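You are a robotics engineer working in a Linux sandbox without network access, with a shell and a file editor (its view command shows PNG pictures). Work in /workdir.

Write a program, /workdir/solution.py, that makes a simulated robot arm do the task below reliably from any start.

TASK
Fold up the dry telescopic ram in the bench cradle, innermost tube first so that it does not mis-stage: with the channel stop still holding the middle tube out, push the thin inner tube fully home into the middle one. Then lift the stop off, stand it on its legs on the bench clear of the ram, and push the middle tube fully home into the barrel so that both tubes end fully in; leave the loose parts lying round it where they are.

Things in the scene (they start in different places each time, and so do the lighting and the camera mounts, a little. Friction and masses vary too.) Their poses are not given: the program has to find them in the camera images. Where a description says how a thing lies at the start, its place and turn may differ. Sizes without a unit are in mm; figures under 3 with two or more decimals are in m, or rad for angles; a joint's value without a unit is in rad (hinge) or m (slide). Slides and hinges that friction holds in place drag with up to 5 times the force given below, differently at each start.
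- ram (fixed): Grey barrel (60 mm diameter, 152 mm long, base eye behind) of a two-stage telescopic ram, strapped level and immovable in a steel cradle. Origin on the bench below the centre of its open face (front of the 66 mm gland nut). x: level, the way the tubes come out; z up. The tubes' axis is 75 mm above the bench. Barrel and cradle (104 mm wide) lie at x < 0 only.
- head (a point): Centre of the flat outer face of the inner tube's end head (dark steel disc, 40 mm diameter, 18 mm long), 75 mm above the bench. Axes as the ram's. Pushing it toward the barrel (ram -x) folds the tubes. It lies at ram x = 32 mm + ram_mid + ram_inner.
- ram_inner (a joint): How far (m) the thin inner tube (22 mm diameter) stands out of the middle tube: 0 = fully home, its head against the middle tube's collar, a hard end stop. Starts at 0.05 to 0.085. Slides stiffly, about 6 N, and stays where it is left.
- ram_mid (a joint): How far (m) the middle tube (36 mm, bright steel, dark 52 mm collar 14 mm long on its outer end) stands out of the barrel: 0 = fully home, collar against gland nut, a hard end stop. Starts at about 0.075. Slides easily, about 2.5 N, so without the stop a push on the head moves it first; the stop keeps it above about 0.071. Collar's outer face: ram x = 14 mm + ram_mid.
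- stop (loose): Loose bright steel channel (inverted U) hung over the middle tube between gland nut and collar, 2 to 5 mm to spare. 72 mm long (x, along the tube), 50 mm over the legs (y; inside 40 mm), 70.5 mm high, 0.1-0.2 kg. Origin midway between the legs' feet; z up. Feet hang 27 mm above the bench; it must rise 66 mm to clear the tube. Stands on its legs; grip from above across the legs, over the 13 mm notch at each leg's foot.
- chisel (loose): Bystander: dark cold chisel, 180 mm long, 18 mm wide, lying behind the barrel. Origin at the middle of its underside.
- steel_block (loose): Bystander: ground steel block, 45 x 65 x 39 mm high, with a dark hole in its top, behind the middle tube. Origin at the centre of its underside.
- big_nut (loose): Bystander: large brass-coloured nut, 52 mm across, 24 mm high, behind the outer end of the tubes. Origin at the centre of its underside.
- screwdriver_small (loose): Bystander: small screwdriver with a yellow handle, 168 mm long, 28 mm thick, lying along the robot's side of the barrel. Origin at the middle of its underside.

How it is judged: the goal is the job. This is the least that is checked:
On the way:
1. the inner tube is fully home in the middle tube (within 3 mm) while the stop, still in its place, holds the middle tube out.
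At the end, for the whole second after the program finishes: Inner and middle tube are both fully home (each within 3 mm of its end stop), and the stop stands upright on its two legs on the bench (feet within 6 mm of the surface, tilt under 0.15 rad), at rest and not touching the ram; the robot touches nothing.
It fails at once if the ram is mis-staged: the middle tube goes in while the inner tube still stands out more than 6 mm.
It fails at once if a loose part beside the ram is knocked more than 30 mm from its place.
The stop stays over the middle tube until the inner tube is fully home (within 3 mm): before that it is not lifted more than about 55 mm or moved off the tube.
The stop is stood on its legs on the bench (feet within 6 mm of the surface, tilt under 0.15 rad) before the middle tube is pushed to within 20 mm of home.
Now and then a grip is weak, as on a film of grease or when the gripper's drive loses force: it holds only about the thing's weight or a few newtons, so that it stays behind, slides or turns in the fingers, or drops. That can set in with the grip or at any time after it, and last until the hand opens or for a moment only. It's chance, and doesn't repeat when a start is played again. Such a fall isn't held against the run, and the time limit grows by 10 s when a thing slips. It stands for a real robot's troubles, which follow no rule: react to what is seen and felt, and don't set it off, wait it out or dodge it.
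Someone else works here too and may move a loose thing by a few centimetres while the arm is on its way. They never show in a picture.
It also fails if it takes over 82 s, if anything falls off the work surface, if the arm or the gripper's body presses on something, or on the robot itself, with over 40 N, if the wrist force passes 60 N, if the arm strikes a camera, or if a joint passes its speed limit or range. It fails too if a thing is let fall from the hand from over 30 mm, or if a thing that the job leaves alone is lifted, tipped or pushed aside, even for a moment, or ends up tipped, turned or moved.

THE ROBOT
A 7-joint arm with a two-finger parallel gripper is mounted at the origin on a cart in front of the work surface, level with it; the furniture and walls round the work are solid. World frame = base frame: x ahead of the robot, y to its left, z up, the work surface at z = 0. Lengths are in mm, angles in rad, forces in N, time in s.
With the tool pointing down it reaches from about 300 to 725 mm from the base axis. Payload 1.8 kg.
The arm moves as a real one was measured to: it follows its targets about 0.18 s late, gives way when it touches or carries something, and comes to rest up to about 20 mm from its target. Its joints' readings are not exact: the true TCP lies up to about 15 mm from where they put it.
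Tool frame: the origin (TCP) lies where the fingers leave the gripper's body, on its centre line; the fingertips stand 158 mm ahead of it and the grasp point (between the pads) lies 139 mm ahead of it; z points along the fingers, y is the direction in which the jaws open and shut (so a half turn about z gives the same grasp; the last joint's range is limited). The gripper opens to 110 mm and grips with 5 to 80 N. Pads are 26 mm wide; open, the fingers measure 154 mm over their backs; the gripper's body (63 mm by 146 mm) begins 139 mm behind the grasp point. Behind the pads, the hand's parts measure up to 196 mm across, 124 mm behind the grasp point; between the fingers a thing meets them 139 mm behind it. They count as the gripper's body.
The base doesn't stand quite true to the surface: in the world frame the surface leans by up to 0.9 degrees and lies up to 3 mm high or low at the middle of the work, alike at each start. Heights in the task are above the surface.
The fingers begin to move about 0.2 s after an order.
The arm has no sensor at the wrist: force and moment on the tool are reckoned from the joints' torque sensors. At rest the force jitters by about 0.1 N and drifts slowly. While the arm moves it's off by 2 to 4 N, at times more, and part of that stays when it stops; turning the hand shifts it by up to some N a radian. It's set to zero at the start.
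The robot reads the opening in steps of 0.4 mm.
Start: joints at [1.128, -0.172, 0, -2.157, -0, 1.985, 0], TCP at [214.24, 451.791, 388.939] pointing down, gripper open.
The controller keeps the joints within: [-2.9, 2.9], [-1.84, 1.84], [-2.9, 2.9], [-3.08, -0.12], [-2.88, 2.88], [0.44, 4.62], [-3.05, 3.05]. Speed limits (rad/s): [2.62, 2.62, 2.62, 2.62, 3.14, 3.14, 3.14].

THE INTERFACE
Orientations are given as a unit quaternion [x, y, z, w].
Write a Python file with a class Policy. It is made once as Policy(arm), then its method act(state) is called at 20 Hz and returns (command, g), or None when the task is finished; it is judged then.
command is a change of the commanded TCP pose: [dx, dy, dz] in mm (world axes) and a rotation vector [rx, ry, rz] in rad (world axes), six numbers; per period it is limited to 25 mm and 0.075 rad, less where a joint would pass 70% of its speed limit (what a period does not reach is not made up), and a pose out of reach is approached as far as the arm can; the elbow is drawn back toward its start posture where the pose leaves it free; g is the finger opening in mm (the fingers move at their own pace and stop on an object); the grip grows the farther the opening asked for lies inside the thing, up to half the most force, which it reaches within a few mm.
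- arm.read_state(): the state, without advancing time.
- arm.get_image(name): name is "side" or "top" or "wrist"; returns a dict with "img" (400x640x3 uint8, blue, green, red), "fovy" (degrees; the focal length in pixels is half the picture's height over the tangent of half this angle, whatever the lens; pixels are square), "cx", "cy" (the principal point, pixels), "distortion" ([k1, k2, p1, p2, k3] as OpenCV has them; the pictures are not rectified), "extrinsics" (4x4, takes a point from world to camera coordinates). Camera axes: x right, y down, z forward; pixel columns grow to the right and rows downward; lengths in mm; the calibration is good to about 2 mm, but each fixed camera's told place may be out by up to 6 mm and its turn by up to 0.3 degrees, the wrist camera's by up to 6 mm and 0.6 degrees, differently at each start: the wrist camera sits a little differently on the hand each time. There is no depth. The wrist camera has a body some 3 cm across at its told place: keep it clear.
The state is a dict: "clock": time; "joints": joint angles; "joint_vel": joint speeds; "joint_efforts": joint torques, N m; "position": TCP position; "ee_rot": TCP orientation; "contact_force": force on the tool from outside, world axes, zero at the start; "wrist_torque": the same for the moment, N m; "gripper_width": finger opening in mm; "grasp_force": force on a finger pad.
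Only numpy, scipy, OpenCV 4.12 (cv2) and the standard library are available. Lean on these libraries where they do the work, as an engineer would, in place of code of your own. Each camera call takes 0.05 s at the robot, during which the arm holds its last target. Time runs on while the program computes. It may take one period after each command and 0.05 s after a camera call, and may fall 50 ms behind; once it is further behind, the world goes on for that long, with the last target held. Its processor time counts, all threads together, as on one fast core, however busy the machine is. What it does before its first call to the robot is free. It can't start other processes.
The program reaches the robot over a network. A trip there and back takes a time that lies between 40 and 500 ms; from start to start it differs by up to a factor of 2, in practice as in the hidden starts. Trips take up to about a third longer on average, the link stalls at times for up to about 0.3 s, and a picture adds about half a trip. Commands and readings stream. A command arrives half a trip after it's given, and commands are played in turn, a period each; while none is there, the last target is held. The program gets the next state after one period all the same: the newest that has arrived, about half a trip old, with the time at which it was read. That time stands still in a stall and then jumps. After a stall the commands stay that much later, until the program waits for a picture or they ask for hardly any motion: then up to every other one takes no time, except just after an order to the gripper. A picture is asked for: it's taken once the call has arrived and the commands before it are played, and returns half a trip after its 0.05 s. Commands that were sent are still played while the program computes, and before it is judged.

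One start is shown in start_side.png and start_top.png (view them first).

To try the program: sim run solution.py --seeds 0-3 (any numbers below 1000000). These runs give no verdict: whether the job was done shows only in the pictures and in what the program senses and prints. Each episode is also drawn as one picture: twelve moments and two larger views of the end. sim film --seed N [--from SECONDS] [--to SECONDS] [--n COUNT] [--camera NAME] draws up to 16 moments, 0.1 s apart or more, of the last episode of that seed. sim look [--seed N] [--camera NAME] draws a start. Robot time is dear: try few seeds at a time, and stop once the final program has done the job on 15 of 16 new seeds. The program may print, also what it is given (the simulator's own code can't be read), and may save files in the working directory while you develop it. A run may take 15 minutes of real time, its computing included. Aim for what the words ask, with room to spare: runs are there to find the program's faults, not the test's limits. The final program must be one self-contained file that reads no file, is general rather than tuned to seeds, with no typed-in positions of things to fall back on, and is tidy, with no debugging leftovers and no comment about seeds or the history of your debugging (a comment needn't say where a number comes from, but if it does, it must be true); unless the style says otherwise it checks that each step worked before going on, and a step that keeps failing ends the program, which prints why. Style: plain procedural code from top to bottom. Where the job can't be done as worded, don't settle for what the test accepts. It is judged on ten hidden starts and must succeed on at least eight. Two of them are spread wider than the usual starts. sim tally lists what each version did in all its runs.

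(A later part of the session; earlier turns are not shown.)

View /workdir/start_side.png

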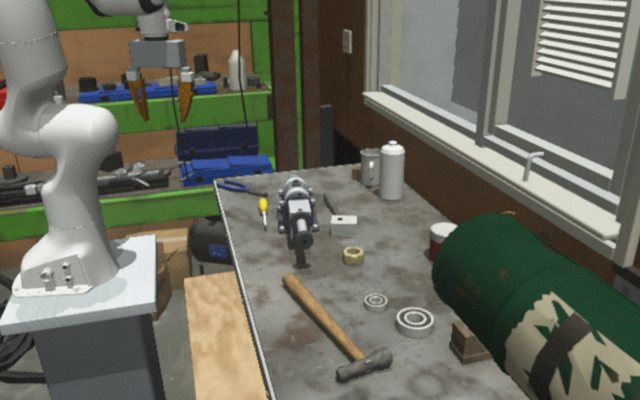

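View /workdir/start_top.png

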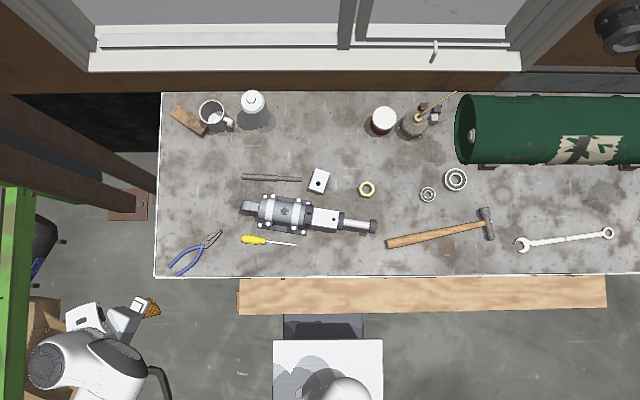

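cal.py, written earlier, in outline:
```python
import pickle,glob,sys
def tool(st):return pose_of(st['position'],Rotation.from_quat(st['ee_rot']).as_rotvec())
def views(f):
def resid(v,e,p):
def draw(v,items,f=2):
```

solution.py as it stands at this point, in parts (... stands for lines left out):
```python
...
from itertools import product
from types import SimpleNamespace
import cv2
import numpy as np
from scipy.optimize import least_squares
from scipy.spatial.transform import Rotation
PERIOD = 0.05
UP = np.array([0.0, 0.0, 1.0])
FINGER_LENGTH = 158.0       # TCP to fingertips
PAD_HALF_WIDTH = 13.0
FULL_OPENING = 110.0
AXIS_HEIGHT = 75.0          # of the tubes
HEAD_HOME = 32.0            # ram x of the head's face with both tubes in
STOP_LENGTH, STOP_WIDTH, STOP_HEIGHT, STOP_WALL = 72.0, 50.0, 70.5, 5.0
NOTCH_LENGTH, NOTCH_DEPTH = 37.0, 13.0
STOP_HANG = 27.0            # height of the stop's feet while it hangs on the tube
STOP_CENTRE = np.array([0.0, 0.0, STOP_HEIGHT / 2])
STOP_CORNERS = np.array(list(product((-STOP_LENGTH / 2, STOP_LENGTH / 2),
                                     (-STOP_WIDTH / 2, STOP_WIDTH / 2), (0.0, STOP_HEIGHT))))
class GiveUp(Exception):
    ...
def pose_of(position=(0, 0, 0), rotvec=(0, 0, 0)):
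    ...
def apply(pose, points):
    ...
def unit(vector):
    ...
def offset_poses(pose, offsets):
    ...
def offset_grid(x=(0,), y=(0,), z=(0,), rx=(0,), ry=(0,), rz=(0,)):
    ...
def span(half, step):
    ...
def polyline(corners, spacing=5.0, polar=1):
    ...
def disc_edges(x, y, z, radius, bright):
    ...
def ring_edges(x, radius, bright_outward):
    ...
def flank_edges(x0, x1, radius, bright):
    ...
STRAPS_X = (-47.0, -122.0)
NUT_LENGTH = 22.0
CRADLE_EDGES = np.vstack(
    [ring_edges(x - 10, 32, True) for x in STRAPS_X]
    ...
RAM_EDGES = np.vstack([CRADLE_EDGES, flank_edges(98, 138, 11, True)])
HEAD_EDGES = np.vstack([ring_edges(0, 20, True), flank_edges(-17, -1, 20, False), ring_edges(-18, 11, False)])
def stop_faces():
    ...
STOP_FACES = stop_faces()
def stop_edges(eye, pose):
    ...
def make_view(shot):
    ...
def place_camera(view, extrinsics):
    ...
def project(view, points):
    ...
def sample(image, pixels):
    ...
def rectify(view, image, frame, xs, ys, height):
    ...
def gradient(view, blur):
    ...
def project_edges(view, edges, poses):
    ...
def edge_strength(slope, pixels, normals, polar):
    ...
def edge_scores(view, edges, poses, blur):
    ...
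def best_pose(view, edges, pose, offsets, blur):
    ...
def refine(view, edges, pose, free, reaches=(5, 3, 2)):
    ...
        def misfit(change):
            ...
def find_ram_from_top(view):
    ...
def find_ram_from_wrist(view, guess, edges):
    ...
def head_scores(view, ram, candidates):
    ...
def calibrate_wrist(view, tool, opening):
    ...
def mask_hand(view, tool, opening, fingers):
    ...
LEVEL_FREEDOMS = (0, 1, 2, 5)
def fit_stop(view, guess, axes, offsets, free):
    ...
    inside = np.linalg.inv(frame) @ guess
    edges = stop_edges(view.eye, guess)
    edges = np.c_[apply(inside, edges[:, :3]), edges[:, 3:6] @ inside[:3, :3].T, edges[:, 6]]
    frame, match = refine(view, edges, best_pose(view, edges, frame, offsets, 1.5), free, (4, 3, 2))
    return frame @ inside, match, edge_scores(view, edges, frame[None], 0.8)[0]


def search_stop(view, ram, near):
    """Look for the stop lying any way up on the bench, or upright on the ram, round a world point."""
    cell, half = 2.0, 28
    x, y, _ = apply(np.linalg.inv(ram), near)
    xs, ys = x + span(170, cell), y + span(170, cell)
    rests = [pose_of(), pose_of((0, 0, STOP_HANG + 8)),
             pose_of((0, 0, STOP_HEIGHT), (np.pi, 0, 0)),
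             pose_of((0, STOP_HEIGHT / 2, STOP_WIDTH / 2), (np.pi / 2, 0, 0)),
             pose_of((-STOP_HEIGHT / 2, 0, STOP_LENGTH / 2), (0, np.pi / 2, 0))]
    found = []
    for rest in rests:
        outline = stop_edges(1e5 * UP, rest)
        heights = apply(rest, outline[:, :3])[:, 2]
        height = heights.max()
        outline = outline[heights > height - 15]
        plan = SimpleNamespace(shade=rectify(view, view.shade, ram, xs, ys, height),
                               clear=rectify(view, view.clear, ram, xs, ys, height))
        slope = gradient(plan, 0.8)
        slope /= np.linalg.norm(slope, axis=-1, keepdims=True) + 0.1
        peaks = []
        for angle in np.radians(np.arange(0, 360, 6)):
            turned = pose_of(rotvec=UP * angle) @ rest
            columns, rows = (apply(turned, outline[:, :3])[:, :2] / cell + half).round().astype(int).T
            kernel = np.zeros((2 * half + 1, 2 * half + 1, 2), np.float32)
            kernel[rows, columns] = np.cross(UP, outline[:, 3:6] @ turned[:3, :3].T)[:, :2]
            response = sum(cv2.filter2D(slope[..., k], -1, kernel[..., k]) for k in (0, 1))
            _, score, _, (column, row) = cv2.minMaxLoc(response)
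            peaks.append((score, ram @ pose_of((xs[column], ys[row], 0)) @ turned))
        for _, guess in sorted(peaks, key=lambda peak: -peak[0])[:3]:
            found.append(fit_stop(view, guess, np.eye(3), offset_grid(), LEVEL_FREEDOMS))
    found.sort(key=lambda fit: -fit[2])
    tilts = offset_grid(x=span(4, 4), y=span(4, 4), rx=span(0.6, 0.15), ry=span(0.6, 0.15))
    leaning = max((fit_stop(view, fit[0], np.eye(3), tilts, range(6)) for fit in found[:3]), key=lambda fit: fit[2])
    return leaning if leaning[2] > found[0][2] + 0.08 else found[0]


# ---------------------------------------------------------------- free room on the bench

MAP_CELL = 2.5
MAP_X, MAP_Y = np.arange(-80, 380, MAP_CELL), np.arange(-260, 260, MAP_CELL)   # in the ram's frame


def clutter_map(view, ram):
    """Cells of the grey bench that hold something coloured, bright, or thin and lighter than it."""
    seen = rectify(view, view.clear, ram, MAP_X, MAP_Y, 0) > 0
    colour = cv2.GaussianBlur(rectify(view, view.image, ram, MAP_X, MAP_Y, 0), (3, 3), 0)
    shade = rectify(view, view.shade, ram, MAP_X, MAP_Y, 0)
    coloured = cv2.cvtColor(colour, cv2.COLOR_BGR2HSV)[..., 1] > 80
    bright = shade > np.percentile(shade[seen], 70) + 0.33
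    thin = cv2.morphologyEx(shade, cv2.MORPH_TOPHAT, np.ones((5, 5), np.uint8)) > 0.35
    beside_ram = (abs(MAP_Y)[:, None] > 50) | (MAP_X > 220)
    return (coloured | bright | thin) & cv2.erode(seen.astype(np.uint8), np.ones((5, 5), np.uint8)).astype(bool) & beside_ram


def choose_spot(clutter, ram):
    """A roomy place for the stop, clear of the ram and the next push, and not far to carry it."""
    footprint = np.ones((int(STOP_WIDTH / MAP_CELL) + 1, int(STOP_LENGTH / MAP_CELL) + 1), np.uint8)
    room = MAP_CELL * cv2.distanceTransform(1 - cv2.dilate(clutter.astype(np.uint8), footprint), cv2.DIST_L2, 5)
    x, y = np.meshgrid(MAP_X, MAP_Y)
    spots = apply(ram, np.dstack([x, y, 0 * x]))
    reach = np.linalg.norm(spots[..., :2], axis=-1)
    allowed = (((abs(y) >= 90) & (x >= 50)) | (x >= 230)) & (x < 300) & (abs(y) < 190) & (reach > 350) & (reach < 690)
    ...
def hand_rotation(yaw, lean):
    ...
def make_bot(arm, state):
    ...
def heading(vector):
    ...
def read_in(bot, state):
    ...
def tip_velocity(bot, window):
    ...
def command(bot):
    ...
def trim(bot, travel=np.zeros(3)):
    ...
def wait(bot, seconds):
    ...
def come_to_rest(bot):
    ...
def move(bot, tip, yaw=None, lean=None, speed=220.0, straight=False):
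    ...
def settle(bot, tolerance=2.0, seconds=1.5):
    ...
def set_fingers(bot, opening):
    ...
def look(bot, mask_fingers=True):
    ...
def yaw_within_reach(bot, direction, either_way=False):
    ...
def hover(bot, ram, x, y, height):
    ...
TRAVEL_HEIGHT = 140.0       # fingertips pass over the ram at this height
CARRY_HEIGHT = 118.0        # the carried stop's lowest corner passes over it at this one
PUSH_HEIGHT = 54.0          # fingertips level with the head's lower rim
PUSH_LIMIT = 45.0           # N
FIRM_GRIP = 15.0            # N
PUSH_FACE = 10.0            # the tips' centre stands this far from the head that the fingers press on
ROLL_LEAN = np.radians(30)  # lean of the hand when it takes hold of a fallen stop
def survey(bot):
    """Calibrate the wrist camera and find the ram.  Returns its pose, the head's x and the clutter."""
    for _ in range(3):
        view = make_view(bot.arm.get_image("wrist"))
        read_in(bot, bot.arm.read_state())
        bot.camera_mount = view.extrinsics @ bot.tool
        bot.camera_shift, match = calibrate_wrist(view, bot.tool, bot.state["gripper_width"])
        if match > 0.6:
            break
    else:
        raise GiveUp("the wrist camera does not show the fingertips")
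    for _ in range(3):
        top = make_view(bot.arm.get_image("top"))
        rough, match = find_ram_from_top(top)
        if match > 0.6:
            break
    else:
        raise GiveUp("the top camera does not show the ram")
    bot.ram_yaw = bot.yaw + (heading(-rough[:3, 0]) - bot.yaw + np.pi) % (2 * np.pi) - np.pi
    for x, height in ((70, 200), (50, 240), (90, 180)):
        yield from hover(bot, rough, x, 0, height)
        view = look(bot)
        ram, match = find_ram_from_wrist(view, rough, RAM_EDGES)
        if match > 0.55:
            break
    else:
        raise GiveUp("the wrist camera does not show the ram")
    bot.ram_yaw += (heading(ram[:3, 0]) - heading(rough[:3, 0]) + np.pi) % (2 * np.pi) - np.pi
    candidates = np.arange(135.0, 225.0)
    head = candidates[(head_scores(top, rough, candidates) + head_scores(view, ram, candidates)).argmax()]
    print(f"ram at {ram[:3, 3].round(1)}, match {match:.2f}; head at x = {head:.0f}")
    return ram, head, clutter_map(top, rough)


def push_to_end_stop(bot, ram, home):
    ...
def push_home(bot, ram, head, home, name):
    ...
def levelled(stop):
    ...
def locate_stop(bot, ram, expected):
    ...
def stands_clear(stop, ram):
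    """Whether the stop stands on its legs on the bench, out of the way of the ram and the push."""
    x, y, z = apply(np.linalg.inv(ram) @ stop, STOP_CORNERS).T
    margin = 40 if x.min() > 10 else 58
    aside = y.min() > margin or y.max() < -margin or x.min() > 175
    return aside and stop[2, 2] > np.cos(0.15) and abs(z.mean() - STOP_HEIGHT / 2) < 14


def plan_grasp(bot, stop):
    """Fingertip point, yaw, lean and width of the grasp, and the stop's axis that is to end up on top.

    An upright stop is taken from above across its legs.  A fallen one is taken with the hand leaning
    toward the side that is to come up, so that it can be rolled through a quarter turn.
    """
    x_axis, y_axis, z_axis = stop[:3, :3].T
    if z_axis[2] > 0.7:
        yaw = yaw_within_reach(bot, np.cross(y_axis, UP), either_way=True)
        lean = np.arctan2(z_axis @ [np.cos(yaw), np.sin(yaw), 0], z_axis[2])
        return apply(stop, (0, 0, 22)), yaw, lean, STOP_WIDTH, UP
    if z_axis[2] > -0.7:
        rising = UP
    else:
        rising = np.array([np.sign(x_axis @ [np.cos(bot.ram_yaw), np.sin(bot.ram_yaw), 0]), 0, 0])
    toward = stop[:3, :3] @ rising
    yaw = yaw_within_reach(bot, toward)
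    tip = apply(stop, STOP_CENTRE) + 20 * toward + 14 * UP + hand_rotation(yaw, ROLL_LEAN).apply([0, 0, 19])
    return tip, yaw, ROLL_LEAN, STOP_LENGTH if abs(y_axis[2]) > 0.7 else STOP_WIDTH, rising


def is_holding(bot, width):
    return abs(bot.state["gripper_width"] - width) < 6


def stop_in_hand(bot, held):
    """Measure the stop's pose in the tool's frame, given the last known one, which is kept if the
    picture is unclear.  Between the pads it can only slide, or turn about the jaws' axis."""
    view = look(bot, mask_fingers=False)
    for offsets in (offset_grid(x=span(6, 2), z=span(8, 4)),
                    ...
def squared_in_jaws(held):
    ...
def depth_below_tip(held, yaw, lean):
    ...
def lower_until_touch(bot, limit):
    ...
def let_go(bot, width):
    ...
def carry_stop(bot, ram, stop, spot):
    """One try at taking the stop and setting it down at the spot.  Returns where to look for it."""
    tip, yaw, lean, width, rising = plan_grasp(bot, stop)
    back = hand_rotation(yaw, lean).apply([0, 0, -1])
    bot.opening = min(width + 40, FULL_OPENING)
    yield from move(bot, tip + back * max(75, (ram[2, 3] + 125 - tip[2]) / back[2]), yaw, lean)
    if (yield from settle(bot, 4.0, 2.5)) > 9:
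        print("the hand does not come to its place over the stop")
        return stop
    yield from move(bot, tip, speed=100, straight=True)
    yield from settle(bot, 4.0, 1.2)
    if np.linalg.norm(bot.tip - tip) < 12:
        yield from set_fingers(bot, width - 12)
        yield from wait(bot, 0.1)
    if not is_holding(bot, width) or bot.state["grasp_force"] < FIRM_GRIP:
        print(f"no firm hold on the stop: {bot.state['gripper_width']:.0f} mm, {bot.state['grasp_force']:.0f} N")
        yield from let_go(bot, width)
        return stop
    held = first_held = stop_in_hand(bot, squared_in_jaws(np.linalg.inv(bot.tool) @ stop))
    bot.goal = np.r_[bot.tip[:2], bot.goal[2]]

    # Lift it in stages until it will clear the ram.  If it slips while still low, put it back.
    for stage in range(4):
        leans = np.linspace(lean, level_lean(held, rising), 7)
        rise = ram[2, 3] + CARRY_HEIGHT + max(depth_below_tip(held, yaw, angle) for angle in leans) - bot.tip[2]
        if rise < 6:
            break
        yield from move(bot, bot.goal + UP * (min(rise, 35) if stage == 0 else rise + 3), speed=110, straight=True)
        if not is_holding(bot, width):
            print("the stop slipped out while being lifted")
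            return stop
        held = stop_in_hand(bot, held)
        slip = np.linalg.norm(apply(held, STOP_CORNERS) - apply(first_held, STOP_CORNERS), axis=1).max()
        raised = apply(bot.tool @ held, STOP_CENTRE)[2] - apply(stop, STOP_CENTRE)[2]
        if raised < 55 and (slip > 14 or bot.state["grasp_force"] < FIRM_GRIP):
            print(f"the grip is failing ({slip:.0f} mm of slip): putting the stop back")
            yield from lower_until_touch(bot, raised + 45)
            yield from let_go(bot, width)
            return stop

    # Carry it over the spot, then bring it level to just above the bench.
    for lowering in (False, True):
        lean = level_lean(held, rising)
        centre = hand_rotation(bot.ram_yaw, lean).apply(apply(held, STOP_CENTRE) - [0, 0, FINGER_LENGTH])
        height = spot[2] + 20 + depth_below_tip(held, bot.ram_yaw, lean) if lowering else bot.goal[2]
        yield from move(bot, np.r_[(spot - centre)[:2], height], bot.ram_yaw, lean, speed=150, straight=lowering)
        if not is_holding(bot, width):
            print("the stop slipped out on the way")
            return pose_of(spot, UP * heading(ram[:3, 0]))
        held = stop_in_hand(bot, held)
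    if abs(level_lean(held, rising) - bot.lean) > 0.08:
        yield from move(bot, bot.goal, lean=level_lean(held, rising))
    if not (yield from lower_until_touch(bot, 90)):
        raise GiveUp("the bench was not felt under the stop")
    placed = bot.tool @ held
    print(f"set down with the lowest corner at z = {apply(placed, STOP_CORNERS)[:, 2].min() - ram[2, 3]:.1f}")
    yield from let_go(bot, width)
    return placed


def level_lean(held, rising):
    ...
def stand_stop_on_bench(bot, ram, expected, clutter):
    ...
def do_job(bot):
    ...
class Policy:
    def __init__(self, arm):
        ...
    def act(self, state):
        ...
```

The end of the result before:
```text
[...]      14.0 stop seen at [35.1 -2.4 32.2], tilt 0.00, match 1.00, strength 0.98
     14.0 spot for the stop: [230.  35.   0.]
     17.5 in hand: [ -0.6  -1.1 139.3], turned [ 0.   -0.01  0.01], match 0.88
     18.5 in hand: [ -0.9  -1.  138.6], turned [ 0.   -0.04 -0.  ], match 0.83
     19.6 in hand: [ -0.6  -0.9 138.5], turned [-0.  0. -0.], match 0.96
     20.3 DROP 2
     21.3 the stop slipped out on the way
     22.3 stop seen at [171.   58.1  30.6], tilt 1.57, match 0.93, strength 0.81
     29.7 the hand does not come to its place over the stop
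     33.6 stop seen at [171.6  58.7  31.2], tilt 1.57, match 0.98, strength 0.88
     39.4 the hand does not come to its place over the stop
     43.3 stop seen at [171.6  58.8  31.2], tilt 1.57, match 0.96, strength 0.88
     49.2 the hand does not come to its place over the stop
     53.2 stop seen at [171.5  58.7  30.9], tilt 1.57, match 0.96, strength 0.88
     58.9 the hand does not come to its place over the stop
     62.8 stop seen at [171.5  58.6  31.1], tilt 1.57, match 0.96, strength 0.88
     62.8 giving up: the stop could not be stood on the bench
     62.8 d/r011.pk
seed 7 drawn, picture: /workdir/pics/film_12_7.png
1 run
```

```bash
cd /workdir; python3 - <<'E'
import pickle,cv2,numpy as np
out=[]
for f,t in(('d/r009.pk',[20,31,41]),('d/r010.pk',[20,22.5,25]),('d/r011.pk',[13.5,22,33])):
    L,I=pickle.load(open(f,'rb'));out.append(np.hstack([[r['img'] for n,r,s in I if s['clock']>x][0] for x in t]))
cv2.imwrite('m2.png',np.vstack(out))
np.set_printoptions(precision=2,suppress=True,linewidth=150)
for s in L[::10]:
    if 22<s['clock']<31:print(s['clock'],s['joints'],s['tip']-s['goal'],s['goal'],s['contact_force'])
E
```

View /workdir/m2.png

View /workdir/pics/film_10_5.png

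```text
22.175 [-0.35  0.13 -0.16 -2.04  0.05  2.17 -1.89] [-1.78  0.66 -3.23] [ 509.06 -276.58  143.31] [-1.53 -1.01 -0.95]
24.1917 [-0.35  0.14 -0.15 -2.03  0.04  2.17 -1.89] [-4.95  0.76 -2.43] [ 515.84 -272.57  141.93] [0.5  0.78 0.16]
24.6917 [-0.34  0.16 -0.11 -2.01 -0.03  2.17 -1.53] [-16.19  -4.9    0.95] [ 538.88 -258.93  137.22] [-0.39 -1.83  1.61]
25.1917 [-0.25  0.29 -0.11 -1.81 -0.1   2.01 -0.92] [-23.06  -1.06   3.32] [ 570.28 -240.34  130.81] [-0.97 -0.96 -1.2 ]
25.6917 [-0.22  0.6  -0.14 -1.34 -0.03  1.65 -0.38] [-27.16  -6.63   6.07] [ 601.68 -221.75  124.4 ] [ 1.27 -2.11 -0.09]
26.1917 [-0.32  1.04 -0.11 -0.72  0.1   1.24  0.04] [-50.46  -2.25 -34.06] [ 624.71 -208.11  119.7 ] [-1.96 -3.93 -6.93]
26.6917 [-0.41  1.1   0.01 -0.52  0.13  1.18  0.32] [-25.34  -3.7   -2.26] [ 631.49 -204.09  118.31] [ 0.56 -5.1  -2.1 ]
27.1917 [-0.43  1.12  0.06 -0.52  0.12  1.18  0.36] [-23.82   5.26  -7.32] [ 631.49 -204.09  118.31] [-1.39 -4.74 -0.77]
27.6917 [-0.44  1.12  0.1  -0.51  0.09  1.18  0.37] [-21.99   3.47  -4.13] [ 631.49 -204.09  118.31] [-1.78 -5.29 -1.49]
28.1917 [-0.45  1.12  0.12 -0.5   0.07  1.18  0.38] [-20.53   2.84  -1.82] [ 631.49 -204.09  118.31] [-1.75 -6.12 -0.41]
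28.6917 [-0.46  1.12  0.14 -0.5   0.06  1.18  0.38] [-19.81   3.1   -0.77] [ 631.49 -204.09  118.31] [-1.36 -4.96 -0.55]
29.1917 [-0.46  1.12  0.15 -0.5   0.05  1.18  0.38] [-19.91   2.07  -0.36] [ 631.49 -204.09  118.31] [-0.65 -3.99 -1.41]
29.6917 [-0.46  1.12  0.15 -0.5   0.05  1.18  0.38] [-20.37   0.3   -2.56] [ 631.49 -204.09  120.65] [-1.22 -3.91 -1.57]
30.1917 [-0.47  1.03  0.15 -0.64  0.05  1.25  0.38] [-22.01   0.03 -11.09] [ 631.49 -204.09  133.31] [-2.53 -3.05  0.48]
30.6917 [-0.47  0.99  0.15 -0.7   0.05  1.26  0.38] [-25.89   4.36  -7.87] [ 630.05 -205.1   133.54] [-2.78 -2.95 -0.64]
```

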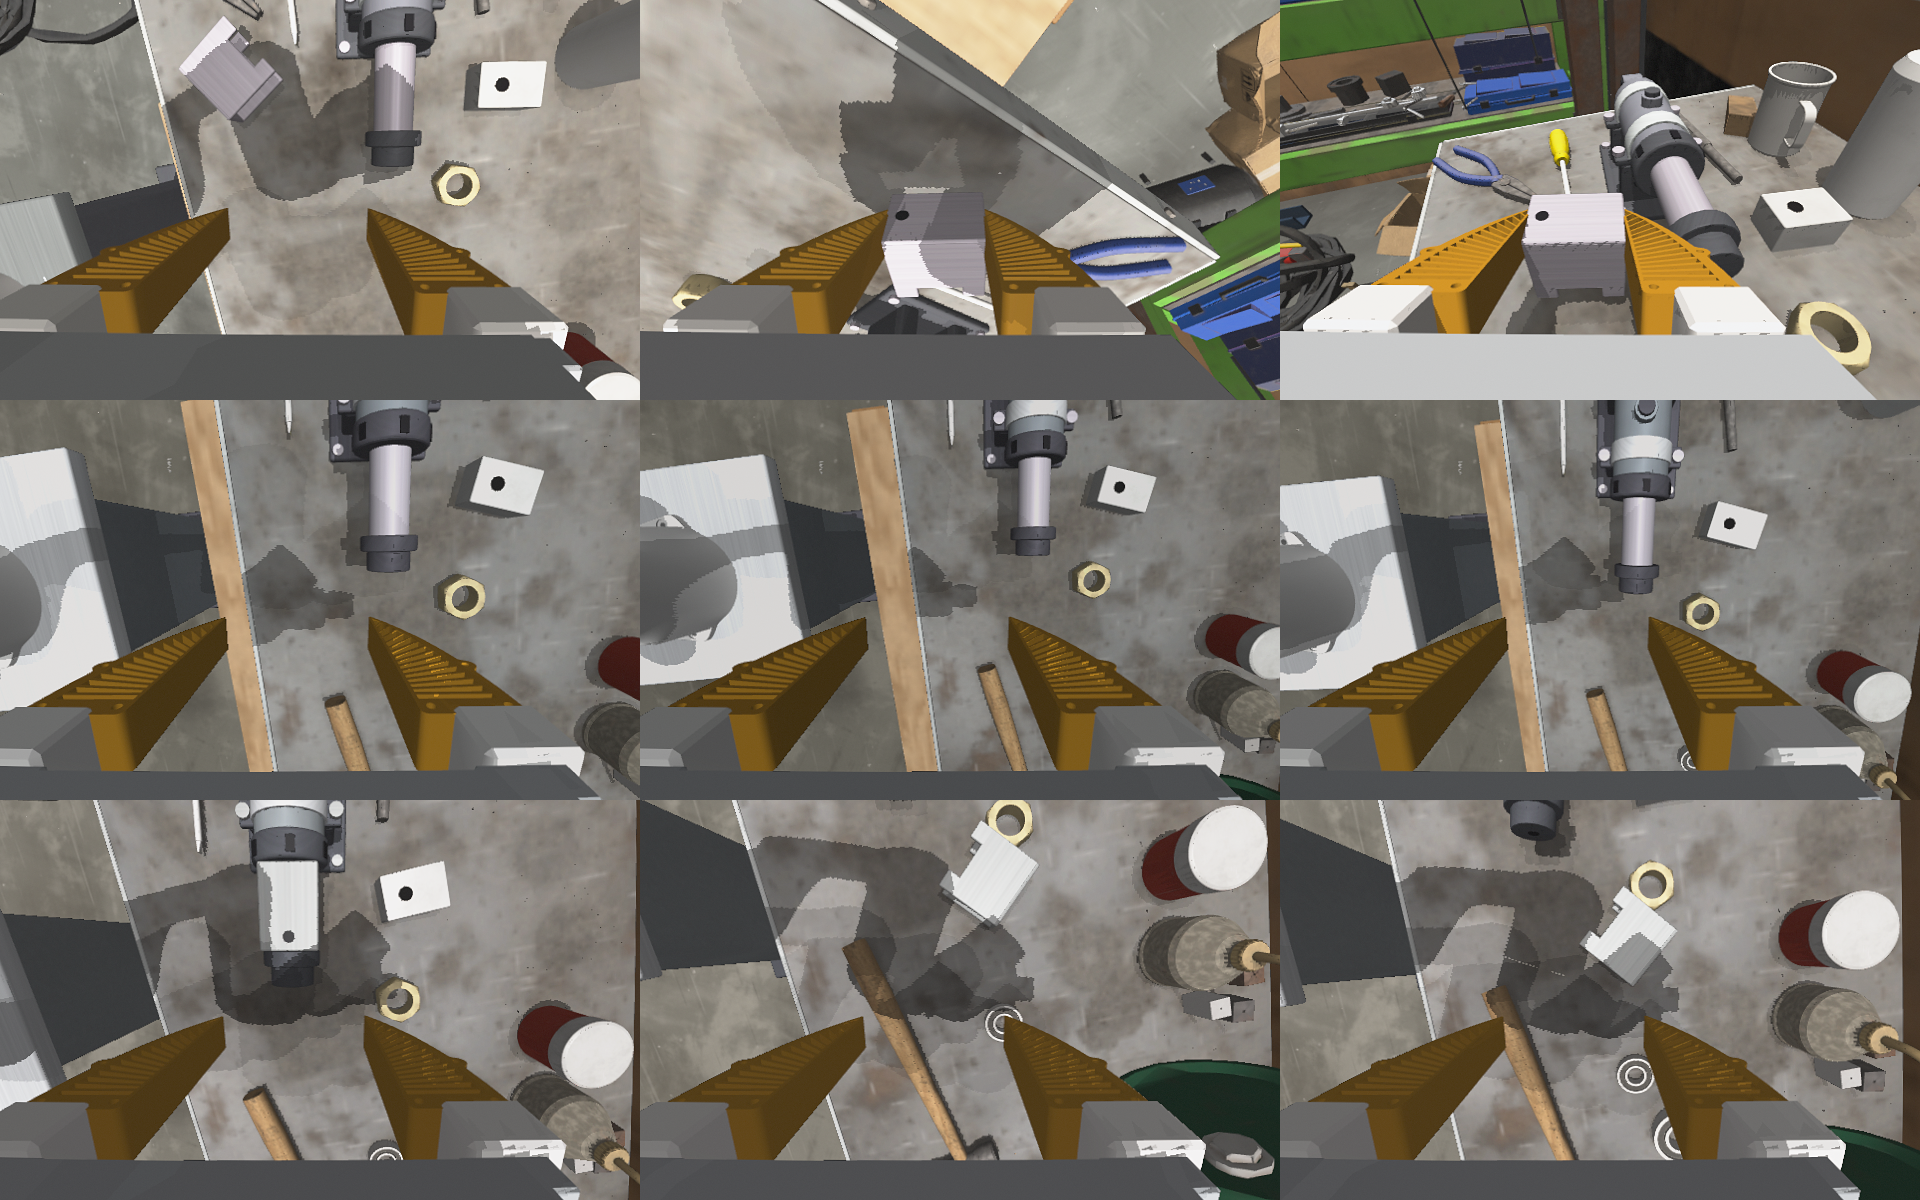

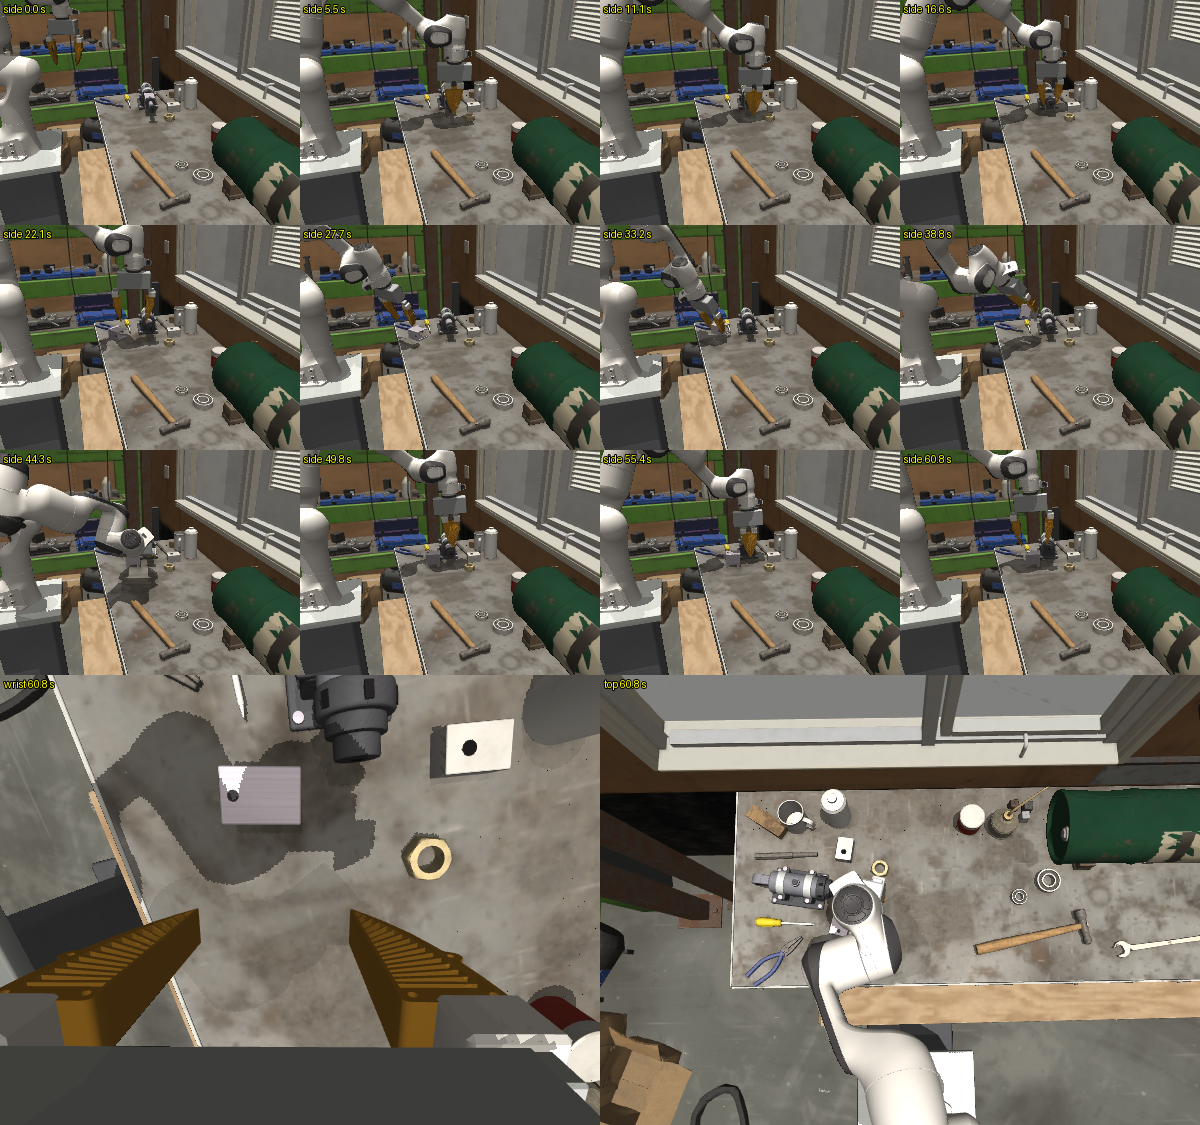

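```bash
cd /workdir; cat > cl.py <<'E'
from cal import *
out=[]
for f in sorted(glob.glob('d/r*.pk'))[int(sys.argv[1]):][:12]:
    top,V=views(f);rt,m=find_ram_from_top(top);ram,m=find_ram_from_wrist(V[0],rt,RAM_EDGES)
    a,b=clutter_map(top,rt),clutter_map(V[1],ram,*([True] if len(sys.argv)>2 else []))
    A=rectify(top,top.image,rt,MAP_X,MAP_Y,0);B=rectify(V[1],V[1].image,ram,MAP_X,MAP_Y,0)
    A[a]=(0,0,255);B[b]=(0,0,255);s=apply(np.linalg.inv(ram),choose_spot(a|b,ram))
    for im in(A,B):
        u=int((s[0]-MAP_X[0])/2.5);v=int((s[1]-MAP_Y[0])/2.5);cv2.rectangle(im,(u-14,v-10),(u+14,v+10),(0,255,0))
    out.append(cv2.resize(np.hstack([A,B])[::-1],None,fx=1.6,fy=1.6,interpolation=0))
out+=[out[0]*0]*(-len(out)%3)
cv2.imwrite('m.png',np.vstack([np.hstack(out[i:i+3]) for i in range(0,len(out),3)]))
E
python3 cl.py 1
```

View /workdir/m.png

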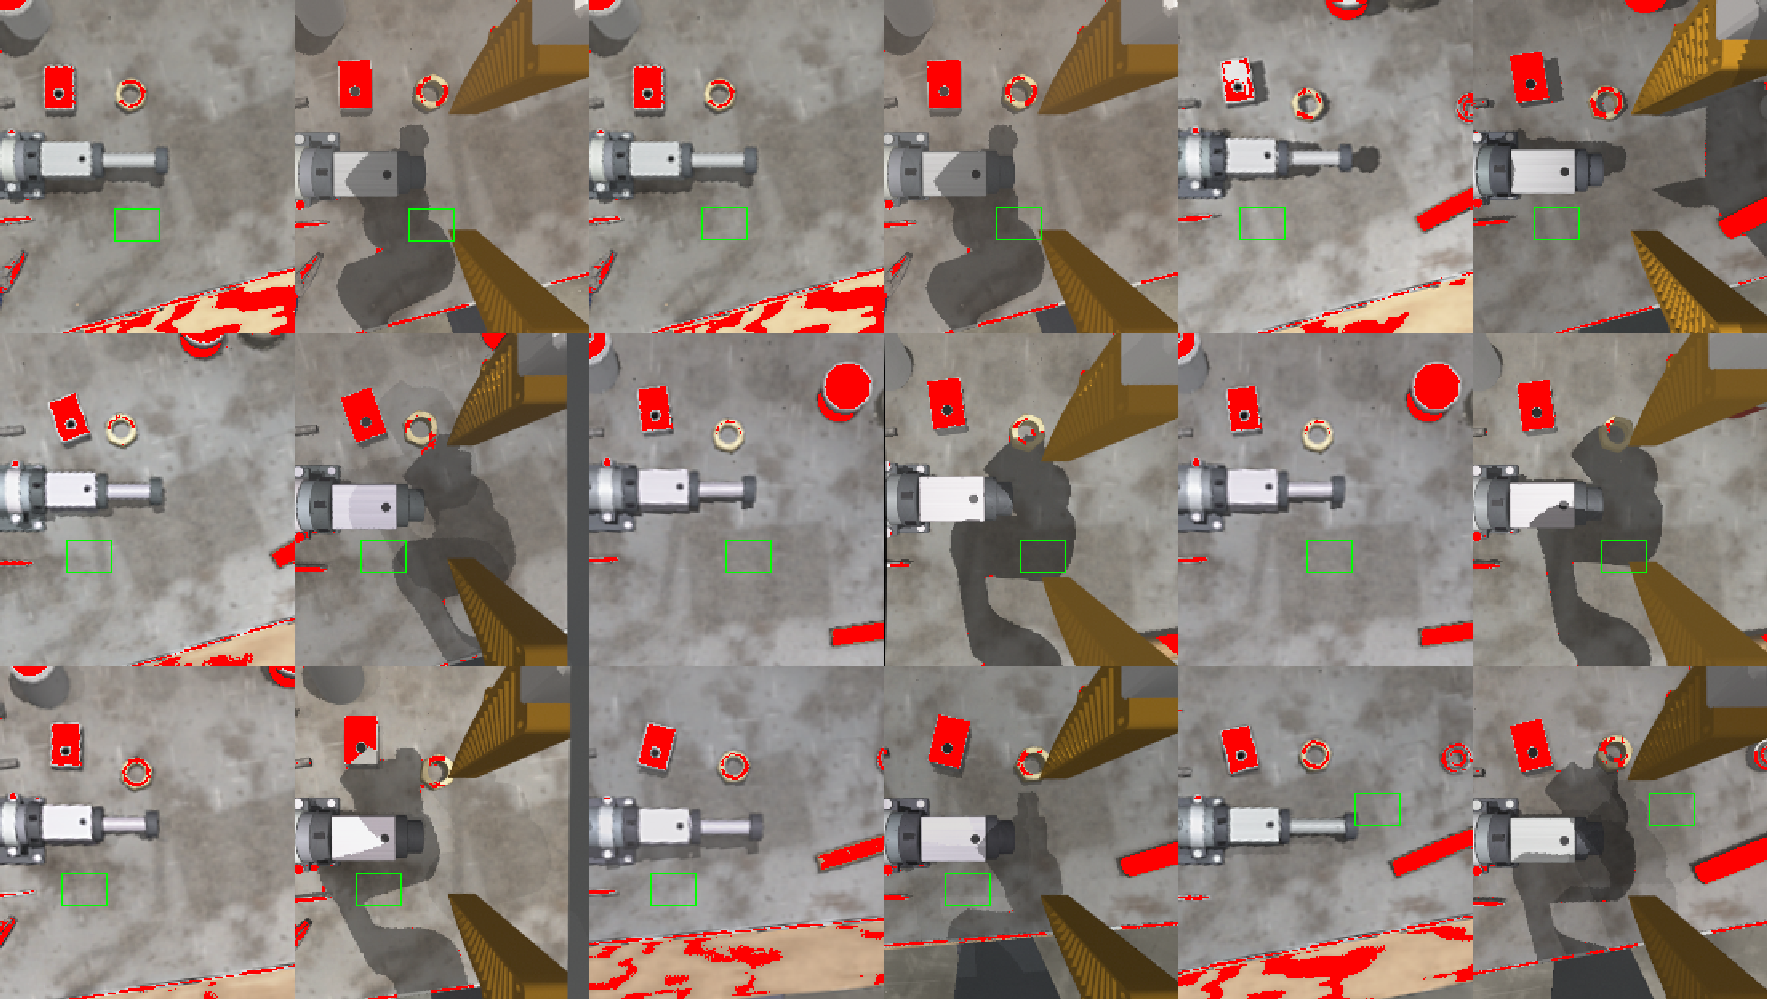

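```bash
cd /workdir; python3 - <<'E'
import re
s=open('part2.py').read()
def rep(name,new):
    global s
    m=re.search(r'^def %s\(.*?(?=^\n\n\S)'%name,s,re.S|re.M); s=s[:m.start()]+new.strip('\n')+'\n'+s[m.end():]
rep('clutter_map','''
def clutter_map(view, ram):
    """Cells of the grey bench that hold something coloured, bright, or thin and lighter than it."""
    square = np.ones((5, 5), np.uint8)
    seen = cv2.erode(rectify(view, view.clear, ram, MAP_X, MAP_Y, 0), square) > 0
    _, saturation, value = cv2.split(cv2.cvtColor(rectify(view, view.image, ram, MAP_X, MAP_Y, 0), cv2.COLOR_BGR2HSV))
    shade = np.log(value.astype(np.float32) + 10)
    coloured = saturation > np.median(saturation[seen]) + 42
    bright = shade > np.percentile(shade[seen], 80) + 0.27
    thin = cv2.morphologyEx(shade, cv2.MORPH_TOPHAT, square) > 0.35
    beside_ram = (abs(MAP_Y)[:, None] > 50) | (MAP_X > 220)
    marked = (coloured | bright | thin) & seen & beside_ram
    _, labels, stats, _ = cv2.connectedComponentsWithStats(marked.astype(np.uint8))
    return marked & (stats[labels, cv2.CC_STAT_AREA] >= 14)     # smaller specks are corners of shadows
''')
rep('plan_grasp','''
def plan_grasp(bot, stop):
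    """Fingertip point, yaw, lean and width of the grasp, and the stop's axis that is to end up on top.

    An upright stop is taken from above across its legs.  A fallen one is taken with the hand leaning
    toward the side that is to come up, so that it can be rolled through a quarter turn; where the arm
    cannot lean that way, it is first only carried to the spot and turned.
    """
    x_axis, y_axis, z_axis = stop[:3, :3].T
    if z_axis[2] > 0.7:
        yaw = yaw_within_reach(bot, np.cross(y_axis, UP), either_way=True)
        lean = np.arctan2(z_axis @ [np.cos(yaw), np.sin(yaw), 0], z_axis[2])
        return apply(stop, (0, 0, 22)), yaw, lean, STOP_WIDTH, UP
    rising = UP
    if z_axis[2] < -0.7:
        rising = np.array([np.sign(x_axis @ [np.cos(bot.ram_yaw), np.sin(bot.ram_yaw), 0]), 0, 0])
    toward = stop[:3, :3] @ rising
    yaw, lean = yaw_within_reach(bot, toward), ROLL_LEAN
    grasp_point = apply(stop, STOP_CENTRE) + 20 * toward + 14 * UP
    wrist = grasp_point + 320 * np.sin(lean) * toward
    if not 310 < np.linalg.norm(wrist[:2]) < 690:
        lean, rising = 0.0, levelled(stop)[2, :3]
    tip = grasp_point + hand_rotation(yaw, lean).apply([0, 0, 19])
    return tip, yaw, lean, STOP_LENGTH if abs(y_axis[2]) > 0.7 else STOP_WIDTH, rising
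''')
s=s.replace('''        if match > 0.6:
            return stop, view''','''        if match > 0.8 and strength > 0.68:
            return stop, view''')
s=s.replace('''    found.sort(key=lambda fit: -fit[2])
''','''    found.sort(key=lambda fit: in_cradle(fit[0], ram) - fit[2])
''').replace('''    return leaning if leaning[2] > found[0][2] + 0.08 else found[0]''','''    return leaning if leaning[2] > found[0][2] + 0.08 and not in_cradle(leaning[0], ram) else found[0]''')
s=s.replace('''def search_stop(''','''def in_cradle(stop, ram):
    """Whether a pose would put the stop inside the barrel or its cradle, and so is a false match."""
    x, y, z = apply(np.linalg.inv(ram) @ stop, STOP_CENTRE)
    return -190 < x < 10 and abs(y) < 68 and z < 100


def search_stop(''')
open('part2.py','w').write(s)
E
python3 cl.py 1; cat > hd.py <<'E'
from cal import *
for f in sorted(glob.glob('d/r*.pk')):
    top,V=views(f);rt,m=find_ram_from_top(top);ram,m=find_ram_from_wrist(V[0],rt,RAM_EDGES)
    o=[]
    for v,h in((V[1],104),(V[-1],32)):
        xs=h+np.arange(-8,25,.5);e=np.vstack([ring_edges(0,20,True),flank_edges(-12,-1,20,False)])
        s=edge_scores(v,e,offset_poses(ram,offset_grid(x=xs,y=span(4,1))),1.).reshape(-1,len(xs)).max(0);o+=[xs[s.argmax()]-h,s.max()]
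    print(f,np.array(o))
E
python3 hd.py
```

View /workdir/m.png

```text
d/r002.pk [ 2.    0.63 22.    0.55]
d/r003.pk [ 0.5   0.75 12.    0.01]
d/r004.pk [0.5  0.75 9.   0.37]
d/r005.pk [2.   0.28 2.5  0.6 ]
d/r006.pk [1.5  0.4  2.5  0.76]
d/r007.pk [ 1.    0.38 -8.    0.01]
d/r008.pk [-7.5   0.15 -8.    0.  ]
d/r009.pk [1.5  0.87 0.5  0.73]
d/r010.pk [ 2.    0.76 15.    0.03]
d/r011.pk [ 1.5   0.37 -8.    0.  ]
```

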